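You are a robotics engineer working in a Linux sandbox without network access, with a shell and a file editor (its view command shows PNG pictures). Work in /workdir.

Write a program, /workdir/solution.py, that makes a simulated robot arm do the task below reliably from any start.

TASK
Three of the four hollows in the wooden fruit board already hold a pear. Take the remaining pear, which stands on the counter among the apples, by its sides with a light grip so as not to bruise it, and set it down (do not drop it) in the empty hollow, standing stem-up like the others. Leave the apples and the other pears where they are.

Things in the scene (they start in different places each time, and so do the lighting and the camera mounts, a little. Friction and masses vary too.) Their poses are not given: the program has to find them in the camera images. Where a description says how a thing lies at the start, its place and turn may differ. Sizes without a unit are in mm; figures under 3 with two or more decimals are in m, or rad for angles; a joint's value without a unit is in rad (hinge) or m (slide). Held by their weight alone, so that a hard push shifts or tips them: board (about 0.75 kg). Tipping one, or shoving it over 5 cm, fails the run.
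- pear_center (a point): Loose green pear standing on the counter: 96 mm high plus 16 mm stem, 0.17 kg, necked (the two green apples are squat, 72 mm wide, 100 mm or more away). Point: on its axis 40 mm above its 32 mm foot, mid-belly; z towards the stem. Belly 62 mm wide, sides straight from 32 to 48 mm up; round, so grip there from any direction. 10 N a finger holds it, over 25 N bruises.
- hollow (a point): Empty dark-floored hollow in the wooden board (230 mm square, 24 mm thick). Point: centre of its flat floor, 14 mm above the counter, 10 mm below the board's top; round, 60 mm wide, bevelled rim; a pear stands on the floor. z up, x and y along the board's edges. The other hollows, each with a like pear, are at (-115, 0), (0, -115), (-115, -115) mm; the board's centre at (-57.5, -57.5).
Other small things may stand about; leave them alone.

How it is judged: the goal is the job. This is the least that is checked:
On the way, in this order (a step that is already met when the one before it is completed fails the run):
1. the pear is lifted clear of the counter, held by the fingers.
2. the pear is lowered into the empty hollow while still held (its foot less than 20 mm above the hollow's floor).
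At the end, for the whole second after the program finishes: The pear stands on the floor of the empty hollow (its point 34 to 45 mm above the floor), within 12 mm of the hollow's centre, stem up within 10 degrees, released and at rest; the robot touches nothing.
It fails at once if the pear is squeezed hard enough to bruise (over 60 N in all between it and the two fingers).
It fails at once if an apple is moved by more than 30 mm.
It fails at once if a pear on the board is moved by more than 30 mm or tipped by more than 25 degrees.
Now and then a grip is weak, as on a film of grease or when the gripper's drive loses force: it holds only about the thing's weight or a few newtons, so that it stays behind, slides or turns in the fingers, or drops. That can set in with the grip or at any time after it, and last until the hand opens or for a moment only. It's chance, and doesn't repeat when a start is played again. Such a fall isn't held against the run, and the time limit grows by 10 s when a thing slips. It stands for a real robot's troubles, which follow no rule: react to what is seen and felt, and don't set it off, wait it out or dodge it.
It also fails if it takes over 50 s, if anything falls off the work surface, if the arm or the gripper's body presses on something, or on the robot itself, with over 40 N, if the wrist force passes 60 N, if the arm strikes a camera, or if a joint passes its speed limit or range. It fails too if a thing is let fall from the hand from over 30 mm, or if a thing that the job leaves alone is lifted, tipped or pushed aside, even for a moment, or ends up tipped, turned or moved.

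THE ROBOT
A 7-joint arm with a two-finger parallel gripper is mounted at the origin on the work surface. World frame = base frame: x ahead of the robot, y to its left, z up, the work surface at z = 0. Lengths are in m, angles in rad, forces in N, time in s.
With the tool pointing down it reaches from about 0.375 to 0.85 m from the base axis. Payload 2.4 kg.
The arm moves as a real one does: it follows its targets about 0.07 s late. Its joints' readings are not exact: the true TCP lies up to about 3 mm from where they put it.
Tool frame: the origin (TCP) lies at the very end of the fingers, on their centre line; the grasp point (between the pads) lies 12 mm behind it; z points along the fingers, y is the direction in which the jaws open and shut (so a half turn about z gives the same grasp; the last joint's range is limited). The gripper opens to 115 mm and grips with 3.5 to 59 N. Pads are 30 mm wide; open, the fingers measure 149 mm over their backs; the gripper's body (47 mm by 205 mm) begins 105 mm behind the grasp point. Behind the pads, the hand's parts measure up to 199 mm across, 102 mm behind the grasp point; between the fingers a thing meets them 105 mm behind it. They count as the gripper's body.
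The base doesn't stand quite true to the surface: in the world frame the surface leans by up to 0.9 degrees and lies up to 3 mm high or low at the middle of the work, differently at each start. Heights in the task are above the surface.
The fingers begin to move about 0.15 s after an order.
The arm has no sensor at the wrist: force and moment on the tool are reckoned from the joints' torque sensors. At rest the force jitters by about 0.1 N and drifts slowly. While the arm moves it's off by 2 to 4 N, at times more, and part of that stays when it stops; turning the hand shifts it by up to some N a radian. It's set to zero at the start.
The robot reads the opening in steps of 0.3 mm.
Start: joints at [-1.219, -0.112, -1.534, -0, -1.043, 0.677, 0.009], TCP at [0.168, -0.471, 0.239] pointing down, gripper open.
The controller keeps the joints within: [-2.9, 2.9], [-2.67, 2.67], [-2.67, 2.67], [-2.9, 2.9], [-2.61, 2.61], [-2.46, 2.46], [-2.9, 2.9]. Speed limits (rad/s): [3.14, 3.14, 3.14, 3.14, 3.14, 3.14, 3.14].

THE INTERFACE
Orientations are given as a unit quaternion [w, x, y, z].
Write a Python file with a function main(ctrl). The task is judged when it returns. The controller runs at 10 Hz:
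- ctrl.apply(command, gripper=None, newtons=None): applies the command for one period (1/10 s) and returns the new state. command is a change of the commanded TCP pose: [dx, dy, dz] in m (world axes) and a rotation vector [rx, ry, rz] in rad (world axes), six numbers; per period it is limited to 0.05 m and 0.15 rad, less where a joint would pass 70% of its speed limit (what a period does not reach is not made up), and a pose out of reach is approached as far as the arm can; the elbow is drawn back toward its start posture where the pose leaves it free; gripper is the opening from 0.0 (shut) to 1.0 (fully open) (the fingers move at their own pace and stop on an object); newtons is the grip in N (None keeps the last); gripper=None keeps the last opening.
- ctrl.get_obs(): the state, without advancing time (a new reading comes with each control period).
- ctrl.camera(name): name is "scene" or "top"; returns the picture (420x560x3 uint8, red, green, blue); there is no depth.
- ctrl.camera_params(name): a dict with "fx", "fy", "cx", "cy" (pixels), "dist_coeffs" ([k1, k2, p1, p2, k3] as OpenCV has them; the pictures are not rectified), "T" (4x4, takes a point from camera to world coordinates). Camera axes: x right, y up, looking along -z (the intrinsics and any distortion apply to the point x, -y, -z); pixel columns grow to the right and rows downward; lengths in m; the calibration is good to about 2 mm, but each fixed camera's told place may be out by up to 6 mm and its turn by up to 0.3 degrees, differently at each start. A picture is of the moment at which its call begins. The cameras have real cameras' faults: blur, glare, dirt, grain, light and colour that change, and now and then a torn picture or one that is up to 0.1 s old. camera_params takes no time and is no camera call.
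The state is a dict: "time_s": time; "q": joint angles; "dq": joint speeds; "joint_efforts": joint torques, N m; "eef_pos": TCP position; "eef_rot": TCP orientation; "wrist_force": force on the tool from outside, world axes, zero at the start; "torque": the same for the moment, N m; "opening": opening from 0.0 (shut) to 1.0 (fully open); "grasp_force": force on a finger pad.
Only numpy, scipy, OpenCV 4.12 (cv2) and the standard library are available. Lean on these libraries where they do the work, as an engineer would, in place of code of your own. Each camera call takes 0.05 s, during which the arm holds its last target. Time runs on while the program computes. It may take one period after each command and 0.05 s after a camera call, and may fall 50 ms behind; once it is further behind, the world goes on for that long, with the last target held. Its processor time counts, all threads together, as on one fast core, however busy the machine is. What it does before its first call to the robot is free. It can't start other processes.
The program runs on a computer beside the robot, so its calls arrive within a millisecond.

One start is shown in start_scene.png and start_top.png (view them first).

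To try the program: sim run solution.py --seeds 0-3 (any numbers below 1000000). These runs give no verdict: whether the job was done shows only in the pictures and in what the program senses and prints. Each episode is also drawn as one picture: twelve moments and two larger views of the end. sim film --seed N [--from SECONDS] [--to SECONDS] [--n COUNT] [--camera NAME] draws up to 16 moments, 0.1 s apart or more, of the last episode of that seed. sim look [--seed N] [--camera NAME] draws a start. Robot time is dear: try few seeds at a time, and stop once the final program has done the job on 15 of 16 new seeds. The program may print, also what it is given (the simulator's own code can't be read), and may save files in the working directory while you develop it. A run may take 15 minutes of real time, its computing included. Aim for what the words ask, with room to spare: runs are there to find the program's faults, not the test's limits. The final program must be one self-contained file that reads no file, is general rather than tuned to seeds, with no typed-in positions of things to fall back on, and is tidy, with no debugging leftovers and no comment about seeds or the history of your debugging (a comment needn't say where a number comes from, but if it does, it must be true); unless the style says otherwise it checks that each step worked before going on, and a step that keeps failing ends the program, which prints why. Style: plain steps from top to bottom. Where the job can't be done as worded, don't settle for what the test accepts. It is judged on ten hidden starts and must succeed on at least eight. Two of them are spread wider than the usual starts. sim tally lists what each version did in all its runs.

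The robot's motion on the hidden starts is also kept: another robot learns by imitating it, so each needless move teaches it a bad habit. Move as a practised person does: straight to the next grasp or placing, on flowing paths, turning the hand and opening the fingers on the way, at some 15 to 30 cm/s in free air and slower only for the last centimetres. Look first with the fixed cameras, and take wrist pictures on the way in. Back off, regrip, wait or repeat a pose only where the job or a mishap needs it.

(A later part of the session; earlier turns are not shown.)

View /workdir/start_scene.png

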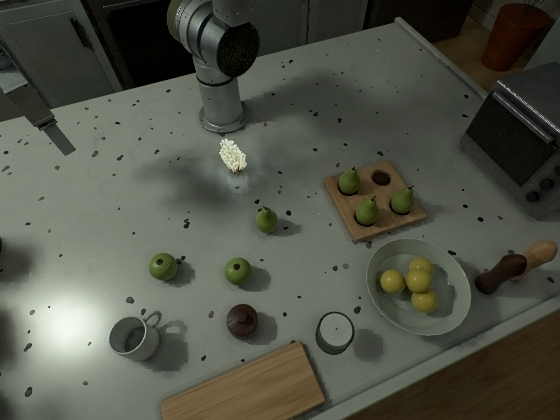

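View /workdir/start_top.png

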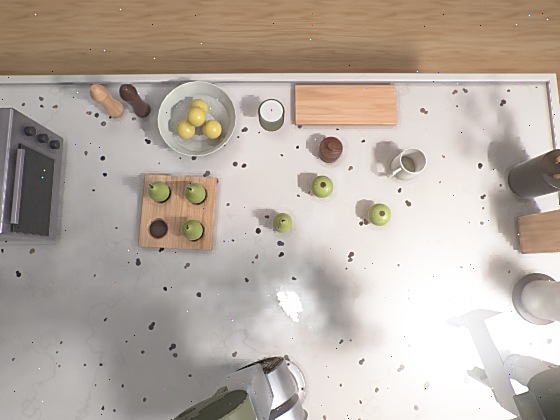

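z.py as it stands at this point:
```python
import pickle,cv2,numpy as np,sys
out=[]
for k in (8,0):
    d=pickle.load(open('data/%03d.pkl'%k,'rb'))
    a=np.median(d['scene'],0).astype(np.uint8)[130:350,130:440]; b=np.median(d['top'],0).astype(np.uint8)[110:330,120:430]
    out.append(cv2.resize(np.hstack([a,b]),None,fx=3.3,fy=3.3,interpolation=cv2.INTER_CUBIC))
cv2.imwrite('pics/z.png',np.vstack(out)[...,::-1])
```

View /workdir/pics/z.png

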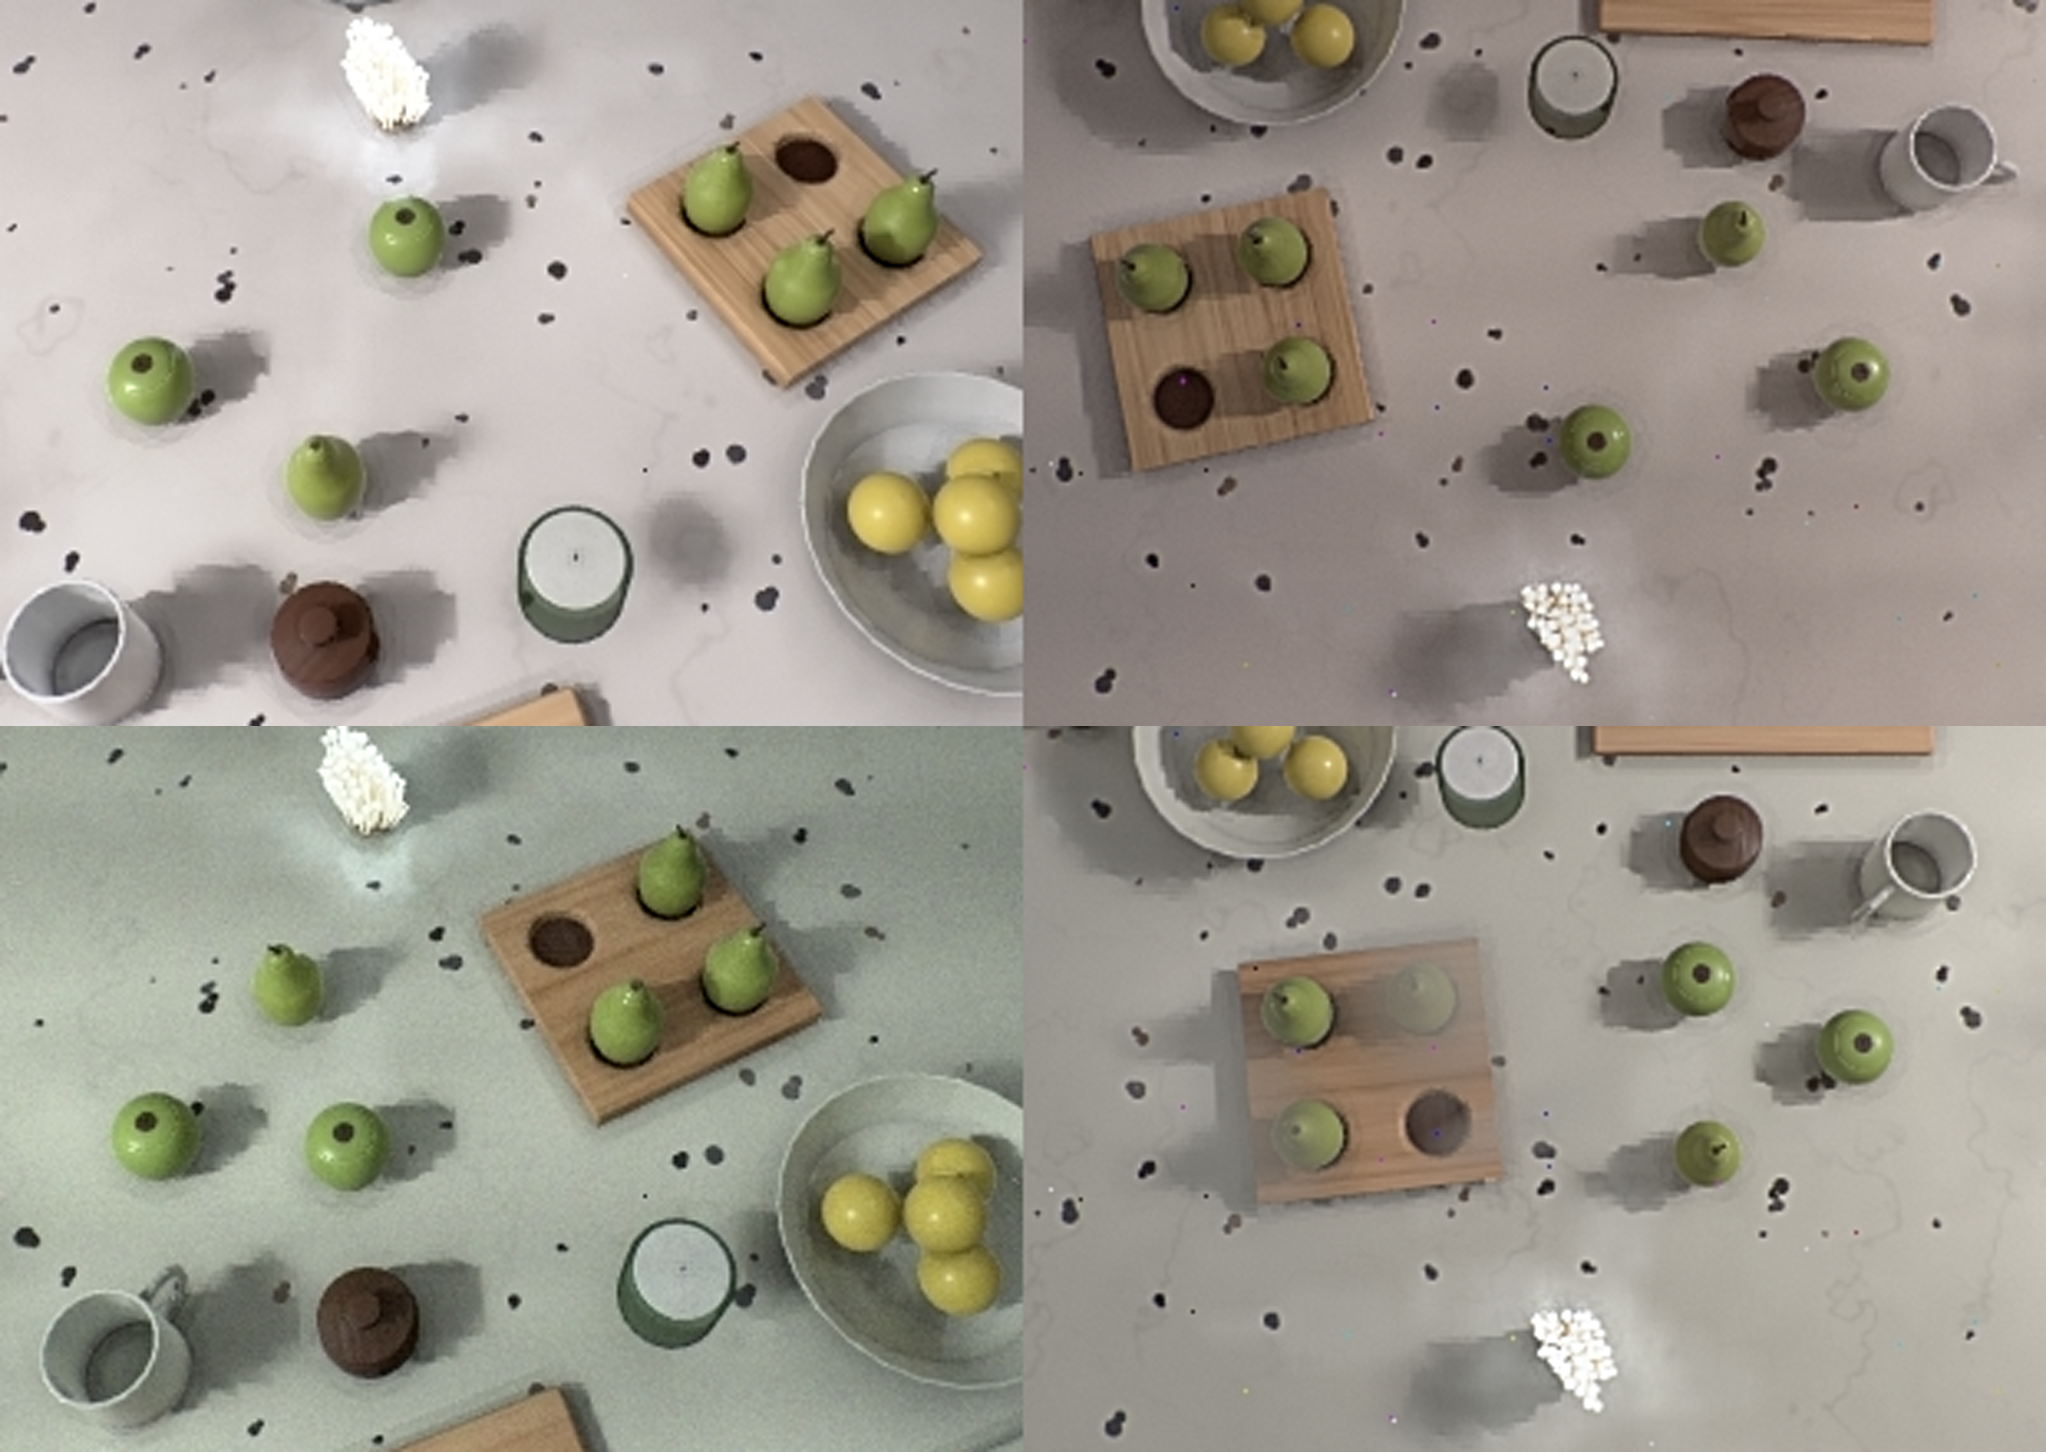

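```bash
cd /workdir; cat > z.py <<'E'
import pickle,cv2,numpy as np,sys
out=[]
def bal(im):
    im=im.astype(np.float32)
    c=im[100:340:3,100:460:3].reshape(-1,3)
    c=c[(c.max(1)<245)]
    g=np.median(c/c.mean(1,keepdims=True).clip(1),0)
    return im/g, np.median(c)
for k in range(24):
    d=pickle.load(open('data/%03d.pkl'%k,'rb'))
    r=[]
    for n,sl in (('scene',np.s_[120:340,130:450]),('top',np.s_[90:310,110:430])):
        im,l=bal(np.median(d[n],0))
        im=cv2.GaussianBlur(im,(0,0),0.7)
        R,G,B=im.transpose(2,0,1)
        f=(G-.65*R-.35*B)/(G+0.08*l)
        r.append(np.clip(f[sl]*500+60,0,255))
    out.append(np.hstack(r))
cv2.imwrite('pics/z.png',np.vstack([np.hstack(out[i:i+3]) for i in range(0,24,3)]))
d=pickle.load(open('data/000.pkl','rb'))
print([np.mean(i,(0,1)) for i in d['scene']+d['top']])
E
python3 z.py
```

View /workdir/pics/z.png

```text
[array([126.70158588, 129.01115221, 115.36928146]), array([126.47724065, 128.89406037, 115.25582483]), array([123.50639881, 125.95114796, 112.57236395]), array([147.38078231, 140.51503827, 129.61264456]), array([145.33025935, 138.54007228, 127.76997874]), array([144.61466412, 137.84943027, 127.12840136])]
[ WARN:0@1.425] global loadsave.cpp:1063 imwrite_ Unsupported depth image for selected encoder is fallbacked to CV_8U.
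```

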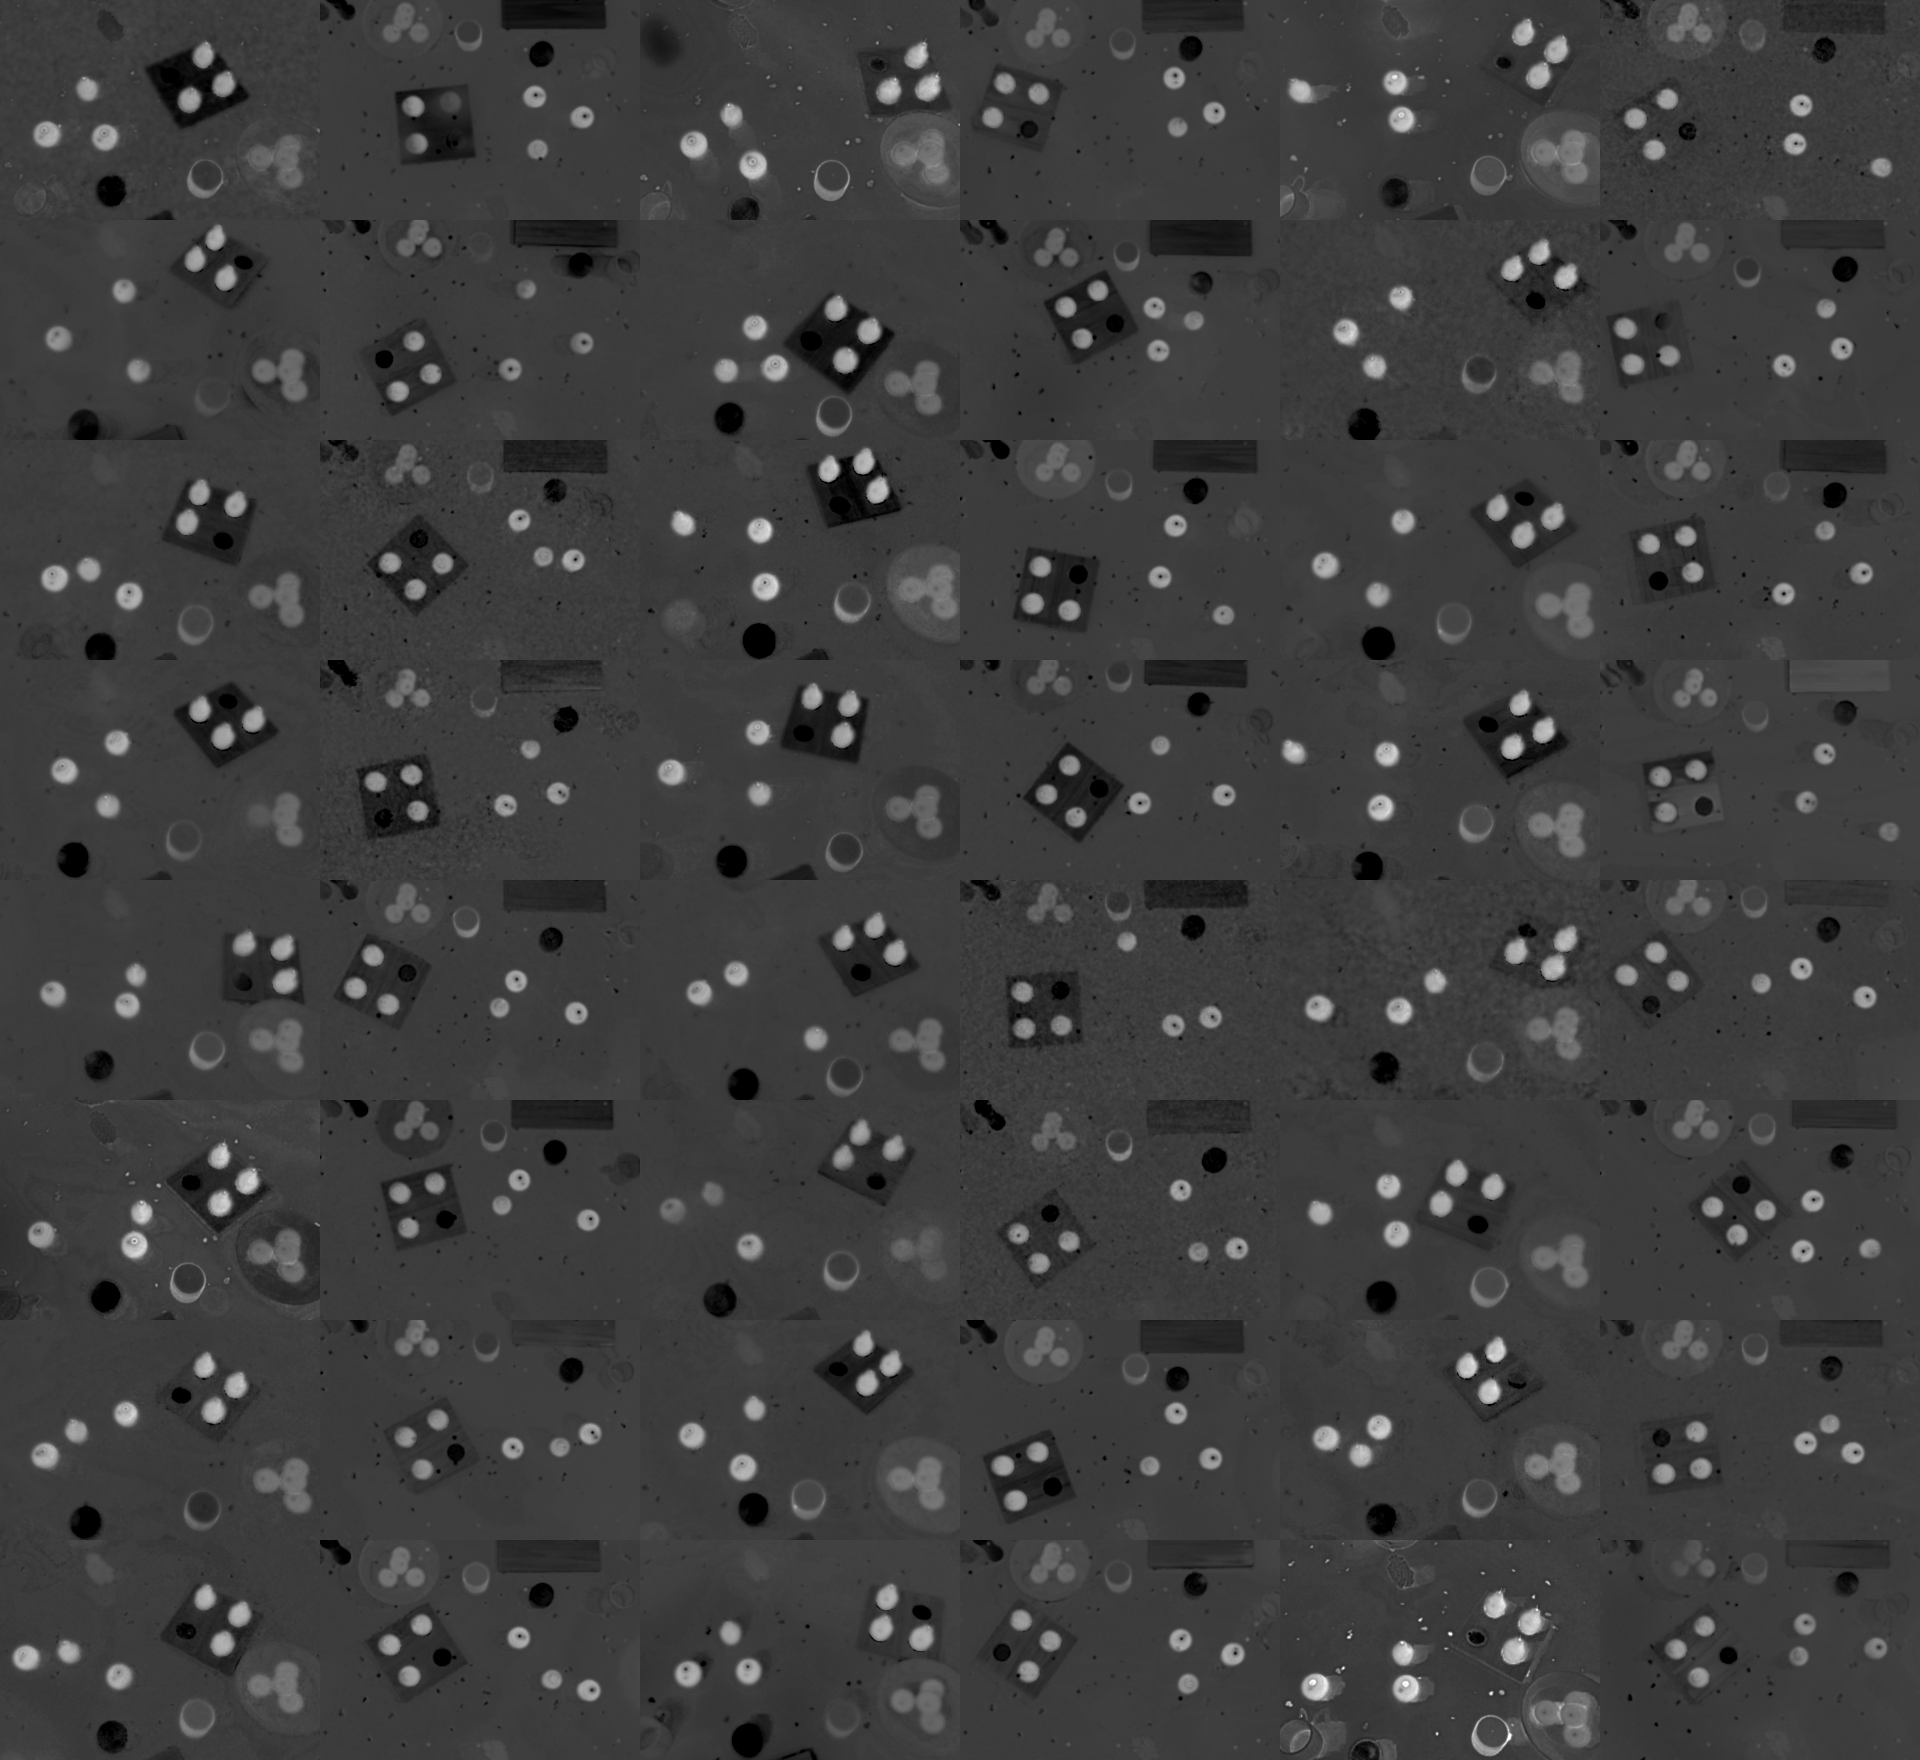

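```bash
cd /workdir; cat > per.py <<'E'
import itertools, cv2, numpy as np
from scipy import ndimage
from scipy.optimize import least_squares
from scipy.special import expit
UP=np.array([0,0,1.])
PEAR=np.array([(-.006,.031),(0,.0312),(.006,.031),(.018,.025),(.030,.018),(.044,.012)])
APPLE=np.array([(0,.036)])
class View:
    def __init__(s,p,frames):
        s.K=np.array([[p['fx'],0,p['cx']],[0,p['fy'],p['cy']],[0,0,1]]); s.dist=np.asarray(p['dist_coeffs'],float)
        T=np.asarray(p['T']); s.R=T[:3,:3]*[1,-1,-1]; s.o=T[:3,3]
        im=np.median(frames,0).astype(np.float32)
        c=im[100:340:3,100:460:3].reshape(-1,3); c=c[c.max(1)<245]
        im/=np.median(c/c.mean(1,keepdims=True).clip(1),0)*np.median(c)
        s.rgb=im
        r,g,b=cv2.split(cv2.GaussianBlur(im,(0,0),.6))
        s.green=(g-.7*r-.3*b)/(g+.1)
        s.notyellow=(g-.9*r-.1*b)/(g+.1)
    def project(s,P):
        c=(np.reshape(P,(-1,3))-s.o)@s.R
        return cv2.projectPoints(c,np.zeros(3),np.zeros(3),s.K,s.dist)[0].reshape(np.shape(P)[:-1]+(2,))
    def rays(s,uv):
        n=cv2.undistortPoints(np.reshape(uv,(-1,1,2)).astype(float),s.K,s.dist)[:,0]
        d=np.c_[n,np.ones(len(n))]@s.R.T
        return d/np.linalg.norm(d,axis=1,keepdims=True)
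    def warp(s,im,P):
        return cv2.remap(im,s.project(P).astype(np.float32),None,cv2.INTER_LINEAR,borderMode=cv2.BORDER_REPLICATE)
CELL=.005
gx,gy=np.meshgrid(np.arange(.2,.9,CELL),np.arange(-.6,.6,CELL),indexing='ij')
def grid(z): return np.dstack([gx,gy,np.full_like(gx,z)])
def peaks(views):
    yy,xx=np.mgrid[-10:11,-10:11]; rr=np.hypot(xx,yy)*CELL
    k=(rr<.028)/np.sum(rr<.028)-((rr>.038)&(rr<.05))/np.sum((rr>.038)&(rr<.05))
    sc=[]
    for v in views:
        m=v.warp(v.notyellow,grid(.047)).clip(0,.3)
        sc.append(cv2.filter2D(m,-1,k).clip(0))
    s=np.sqrt(sc[0]*sc[1])
    i,j=np.nonzero((s==ndimage.maximum_filter(s,11))&(s>.01))
    o=np.argsort(-s[i,j])[:10]
    return np.c_[gx[i,j],gy[i,j]][o],s[i,j][o]
def gap(v,rays,p,shape,axis=UP):
    c=p+shape[:,:1]*axis-v.o
    d=np.sqrt(((c*c).sum(1)-(rays@c.T)**2).clip(0))
    return (d-shape[:,1]).min(1)
def patch(v,p,shape,m=.016):
    u=np.round(v.project(p)).astype(int)
    uv=np.mgrid[-30:31,-30:31].reshape(2,-1).T+u
    uv=uv[((uv>=0)&(uv<(560,420))).all(1)]
    rays=v.rays(uv); k=gap(v,rays,p,shape)<m
    return uv[k],rays[k]
def fit(v,p,shape,scale=False):
    p=np.array(p,float)
    for m in (.022,.012):
        uv,rays=patch(v,p,shape,m); f=v.green[uv[:,1],uv[:,0]]
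        g=gap(v,rays,p,shape); lo,hi=np.median(f[g>.004]),np.median(f[g<-.006])
        a=((f-lo)/max(hi-lo,.02)).clip(0,1)
        def res(x):
            return expit(-(gap(v,rays,p+[x[0],x[1],0],shape)-x[2])/.0015)-a
        r=least_squares(res,np.zeros(3),x_scale=.003,xtol=1e-3,ftol=1e-3)
        p[:2]+=r.x[:2]
    return p,r.x[2],np.sqrt(np.mean(r.fun**2)),hi-lo
if __name__=='__main__':
    import pickle,time
    np.set_printoptions(precision=3,suppress=True,linewidth=200)
    for k in range(24):
        d=pickle.load(open('data/%03d.pkl'%k,'rb'))
        t=time.time()
        V=[View(d[n+'_p'],d[n]) for n in ('scene','top')]
        P,s=peaks(V); print(k,s,round(time.time()-t,2))
        for p in P[:6]:
            a=[fit(v,[*p,.04],PEAR) for v in V]; b=[fit(v,[*p,.033],APPLE) for v in V]
            if k<8: print('   ',p,'pear dr %.1f %.1f rms %.3f %.3f | apple dr %.1f %.1f rms %.3f %.3f'%(a[0][1]*1e3,a[1][1]*1e3,a[0][2],a[1][2],b[0][1]*1e3,b[1][1]*1e3,b[0][2],b[1][2]),((a[0][0]-a[1][0])[:2]*1e3).round(1),((b[0][0]-b[1][0])[:2]*1e3).round(1))
E
OMP_NUM_THREADS=1 python3 per.py
```

```text
0 [0.097 0.097 0.069 0.067 0.051 0.024 0.018] 0.12
    [ 0.535 -0.31 ] pear dr 1.5 1.6 rms 0.120 0.168 | apple dr -1.0 -1.9 rms 0.107 0.153 [-8.9 -1.6] [-13.7  -0.6]
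    [ 0.6   -0.165] pear dr 1.9 2.0 rms 0.113 0.172 | apple dr -0.8 -1.8 rms 0.096 0.153 [-10.   -0.6] [-14.7   0.6]
    [0.565 0.21 ] pear dr 0.6 -0.4 rms 0.132 0.110 | apple dr -1.4 -3.7 rms 0.175 0.097 [-21.2   6.2] [-26.3   8.2]
    [ 0.435 -0.17 ] pear dr -1.3 -2.0 rms 0.111 0.093 | apple dr -3.6 -6.1 rms 0.132 0.090 [-11.5  -0.2] [-16.4   1.1]
    [0.45  0.195] pear dr 0.3 -0.6 rms 0.147 0.158 | apple dr -1.3 -3.6 rms 0.210 0.148 [-23.7   7. ] [-29.3   8.6]
    [0.785 0.005] pear dr -11.9 -10.5 rms 0.408 0.416 | apple dr -13.0 -12.6 rms 0.413 0.404 [ 43.5 -25.2] [ 39.6 -25.1]
1 [0.099 0.096 0.094 0.092 0.092 0.069 0.014 0.012] 0.11
    [0.655 0.38 ] pear dr -0.3 -1.3 rms 0.154 0.087 | apple dr -2.1 -4.5 rms 0.209 0.088 [ 3.3 -7.2] [-2.  -4.2]
    [0.615 0.27 ] pear dr -0.1 -1.1 rms 0.133 0.071 | apple dr -2.2 -4.6 rms 0.171 0.070 [ 2.9 -7.6] [-2.3 -5.2]
    [ 0.665 -0.16 ] pear dr 1.4 1.6 rms 0.135 0.167 | apple dr -1.6 -2.0 rms 0.121 0.150 [12.1 -9.2] [ 7.3 -8. ]
    [0.545 0.42 ] pear dr -0.8 -1.8 rms 0.153 0.085 | apple dr -2.2 -5.1 rms 0.222 0.071 [ 3.2 -6.8] [-2.5 -3.8]
    [ 0.55 -0.28] pear dr 1.0 1.4 rms 0.134 0.159 | apple dr -1.9 -2.1 rms 0.122 0.141 [12.1 -9. ] [ 7.  -8.1]
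    [ 0.505 -0.165] pear dr -3.0 -2.7 rms 0.116 0.117 | apple dr -5.8 -6.4 rms 0.127 0.094 [12.7 -9.1] [ 7.2 -7.8]
2 [0.139 0.135 0.107 0.103 0.102 0.1   0.028 0.023 0.02  0.016] 0.11
    [ 0.58 -0.12] pear dr 1.5 2.1 rms 0.096 0.150 | apple dr -1.0 -1.5 rms 0.087 0.132 [-4.   4.4] [-9.   5.7]
    [ 0.46  -0.105] pear dr 0.7 2.1 rms 0.120 0.160 | apple dr -1.4 -1.8 rms 0.097 0.144 [-1.8  3.9] [-7.3  5.3]
    [0.585 0.3  ] pear dr 1.0 -1.0 rms 0.127 0.086 | apple dr -1.1 -4.3 rms 0.176 0.079 [-15.5   5.4] [-20.7   7.8]
    [0.525 0.395] pear dr 1.2 -0.6 rms 0.146 0.070 | apple dr -0.4 -4.0 rms 0.215 0.070 [-15.9   6.3] [-21.5   9.2]
    [0.43 0.33] pear dr 1.2 -1.1 rms 0.141 0.082 | apple dr -0.3 -4.6 rms 0.208 0.079 [-14.1   5.7] [-19.7   8.2]
    [ 0.39 -0.37] pear dr -1.7 -2.2 rms 0.145 0.073 | apple dr -4.1 -5.5 rms 0.178 0.072 [2.9 6.8] [-2.7  7.5]
3 [0.085 0.072 0.069 0.066 0.061 0.036] 0.1
    [0.34 0.28] pear dr -0.6 -0.9 rms 0.137 0.091 | apple dr -2.0 -4.4 rms 0.209 0.082 [-5.3  4.6] [-11.5   7.6]
    [0.5   0.235] pear dr -0.7 -1.6 rms 0.100 0.091 | apple dr -2.6 -5.1 rms 0.151 0.074 [-6.8  5.9] [-12.3   8.5]
    [0.395 0.18 ] pear dr -0.6 -1.0 rms 0.106 0.095 | apple dr -2.5 -4.8 rms 0.162 0.076 [-5.   4.3] [-10.8   6.7]
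    [ 0.425 -0.07 ] pear dr -0.5 1.7 rms 0.140 0.190 | apple dr -2.4 -2.4 rms 0.121 0.170 [6.5 2. ] [1.  3.8]
    [ 0.51 -0.29] pear dr 0.2 0.6 rms 0.126 0.199 | apple dr -2.2 -2.9 rms 0.111 0.178 [4.  4.8] [-1.  6.]
    [ 0.675 -0.12 ] pear dr -3.3 -3.2 rms 0.109 0.134 | apple dr -6.1 -5.8 rms 0.089 0.086 [2.2 4.8] [-2.6  5.9]
4 [0.096 0.089 0.088 0.086 0.076 0.056 0.015] 0.1
    [ 0.635 -0.085] pear dr 1.3 1.3 rms 0.116 0.159 | apple dr -1.3 -2.3 rms 0.100 0.141 [1.1 2.4] [-3.8  3.3]
    [0.63 0.2 ] pear dr 0.5 -0.4 rms 0.126 0.086 | apple dr -1.9 -3.8 rms 0.155 0.077 [-9.4  7.7] [-14.5   9.5]
    [ 0.5   -0.095] pear dr 1.0 2.0 rms 0.097 0.159 | apple dr -1.4 -2.0 rms 0.082 0.141 [-0.5  1.5] [-5.8  2.6]
    [0.69 0.1 ] pear dr -0.1 -0.8 rms 0.080 0.079 | apple dr -3.0 -4.2 rms 0.085 0.066 [-6.7  5.8] [-11.5   7.4]
    [0.53  0.145] pear dr 0.1 -0.6 rms 0.125 0.083 | apple dr -2.2 -4.3 rms 0.157 0.071 [-11.7   6.6] [-17.1   8.2]
    [ 0.595 -0.21 ] pear dr -2.5 -1.8 rms 0.083 0.088 | apple dr -5.4 -5.4 rms 0.075 0.080 [1.8 1.6] [-3.1  2.3]
5 [0.106 0.105 0.093 0.09  0.089 0.08  0.013] 0.1
    [ 0.44 -0.07] pear dr 0.1 1.9 rms 0.135 0.165 | apple dr -2.0 -2.1 rms 0.111 0.144 [ 4.8 -3.8] [-0.7 -2.1]
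    [ 0.49  -0.245] pear dr 0.5 1.4 rms 0.139 0.172 | apple dr -1.9 -2.3 rms 0.130 0.153 [ 7.6 -3. ] [ 2.6 -1.9]
    [0.56  0.425] pear dr -0.2 -0.8 rms 0.123 0.088 | apple dr -1.8 -3.8 rms 0.188 0.092 [-11.   6.] [-16.6   9.5]
    [0.445 0.4  ] pear dr -0.8 -0.6 rms 0.129 0.087 | apple dr -2.1 -3.9 rms 0.193 0.087 [-12.    4.9] [-18.4   8.6]
    [0.47  0.285] pear dr -0.4 -1.3 rms 0.107 0.108 | apple dr -2.4 -4.8 rms 0.165 0.095 [-9.3  3. ] [-15.1   5.6]
    [ 0.62  -0.205] pear dr -3.2 -2.8 rms 0.091 0.095 | apple dr -6.1 -6.2 rms 0.089 0.071 [ 7.9 -2. ] [ 3.  -0.9]
6 [0.103 0.099 0.083 0.079 0.078 0.077 0.011] 0.1
    [ 0.54  -0.285] pear dr 1.5 1.6 rms 0.117 0.168 | apple dr -1.1 -2.0 rms 0.096 0.154 [4.3 3. ] [-0.3  3.9]
    [ 0.66 -0.12] pear dr 1.8 1.8 rms 0.134 0.181 | apple dr -1.2 -1.9 rms 0.120 0.162 [4.9 2.4] [0.5 3.7]
    [0.52 0.12] pear dr -0.1 -0.2 rms 0.100 0.068 | apple dr -2.4 -4.2 rms 0.136 0.059 [-3.5  6.3] [-8.5  8.1]
    [0.52  0.285] pear dr 0.5 -0.6 rms 0.132 0.086 | apple dr -1.4 -4.0 rms 0.191 0.081 [-5.5  8.2] [-10.8  10.9]
    [ 0.55  -0.195] pear dr -2.2 -1.6 rms 0.088 0.061 | apple dr -5.0 -5.6 rms 0.088 0.055 [4.6 2.9] [-0.1  4. ]
    [0.44 0.2 ] pear dr 0.6 -0.3 rms 0.138 0.093 | apple dr -1.4 -4.1 rms 0.195 0.083 [-6.7  7.6] [-12.    9.8]
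7 [0.121 0.118 0.094 0.088 0.086 0.084 0.023 0.012 0.01 ] 0.1
    [ 0.635 -0.14 ] pear dr 1.8 1.7 rms 0.116 0.160 | apple dr -1.1 -1.8 rms 0.101 0.143 [-0.7  3.6] [-5.6  4.9]
    [ 0.475 -0.095] pear dr 1.0 1.8 rms 0.107 0.160 | apple dr -1.3 -2.2 rms 0.086 0.143 [0.  4.5] [-5.4  5.9]
    [0.495 0.275] pear dr 0.6 -0.8 rms 0.112 0.084 | apple dr -1.3 -4.2 rms 0.178 0.073 [-10.4  10. ] [-16.4  13.1]
    [0.36 0.18] pear dr 0.7 -0.1 rms 0.131 0.066 | apple dr -0.7 -3.9 rms 0.195 0.059 [-12.2   9.6] [-18.8  12. ]
    [0.38  0.295] pear dr 0.7 -0.4 rms 0.130 0.076 | apple dr -0.5 -3.9 rms 0.209 0.069 [-13.2  12.1] [-20.1  15.7]
    [ 0.365 -0.29 ] pear dr -2.0 -2.0 rms 0.099 0.105 | apple dr -4.2 -5.8 rms 0.139 0.100 [1.  4.3] [-4.8  5.2]
8 [0.099 0.097 0.096 0.096 0.091 0.068 0.017 0.012 0.012] 0.1
9 [0.098 0.095 0.074 0.072 0.071 0.071 0.014] 0.11
10 [0.089 0.088 0.07  0.069 0.068 0.064 0.013] 0.11
11 [0.104 0.09  0.09  0.084 0.082 0.05  0.014] 0.1
12 [0.107 0.097 0.093 0.091 0.085 0.081 0.024 0.01 ] 0.1
13 [0.094 0.093 0.078 0.076 0.071 0.069 0.014] 0.1
14 [0.112 0.106 0.1   0.093 0.091 0.091 0.018] 0.11
15 [0.11  0.094 0.093 0.091 0.09  0.088 0.017] 0.1
16 [0.088 0.07  0.067 0.062 0.062 0.043 0.021 0.012] 0.1
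17 [0.108 0.106 0.1   0.099 0.097 0.076 0.022 0.02  0.017] 0.1
18 [0.108 0.095 0.088 0.081 0.079 0.069 0.01 ] 0.1
19 [0.117 0.11  0.098 0.094 0.091 0.085 0.021 0.012 0.012] 0.1
20 [0.12  0.112 0.112 0.109 0.106 0.094 0.022] 0.1
21 [0.127 0.118 0.107 0.105 0.097 0.095 0.026 0.016] 0.1
22 [0.107 0.104 0.094 0.092 0.091 0.081] 0.1
23 [0.09  0.088 0.086 0.086 0.084 0.058 0.019 0.011] 0.1
```

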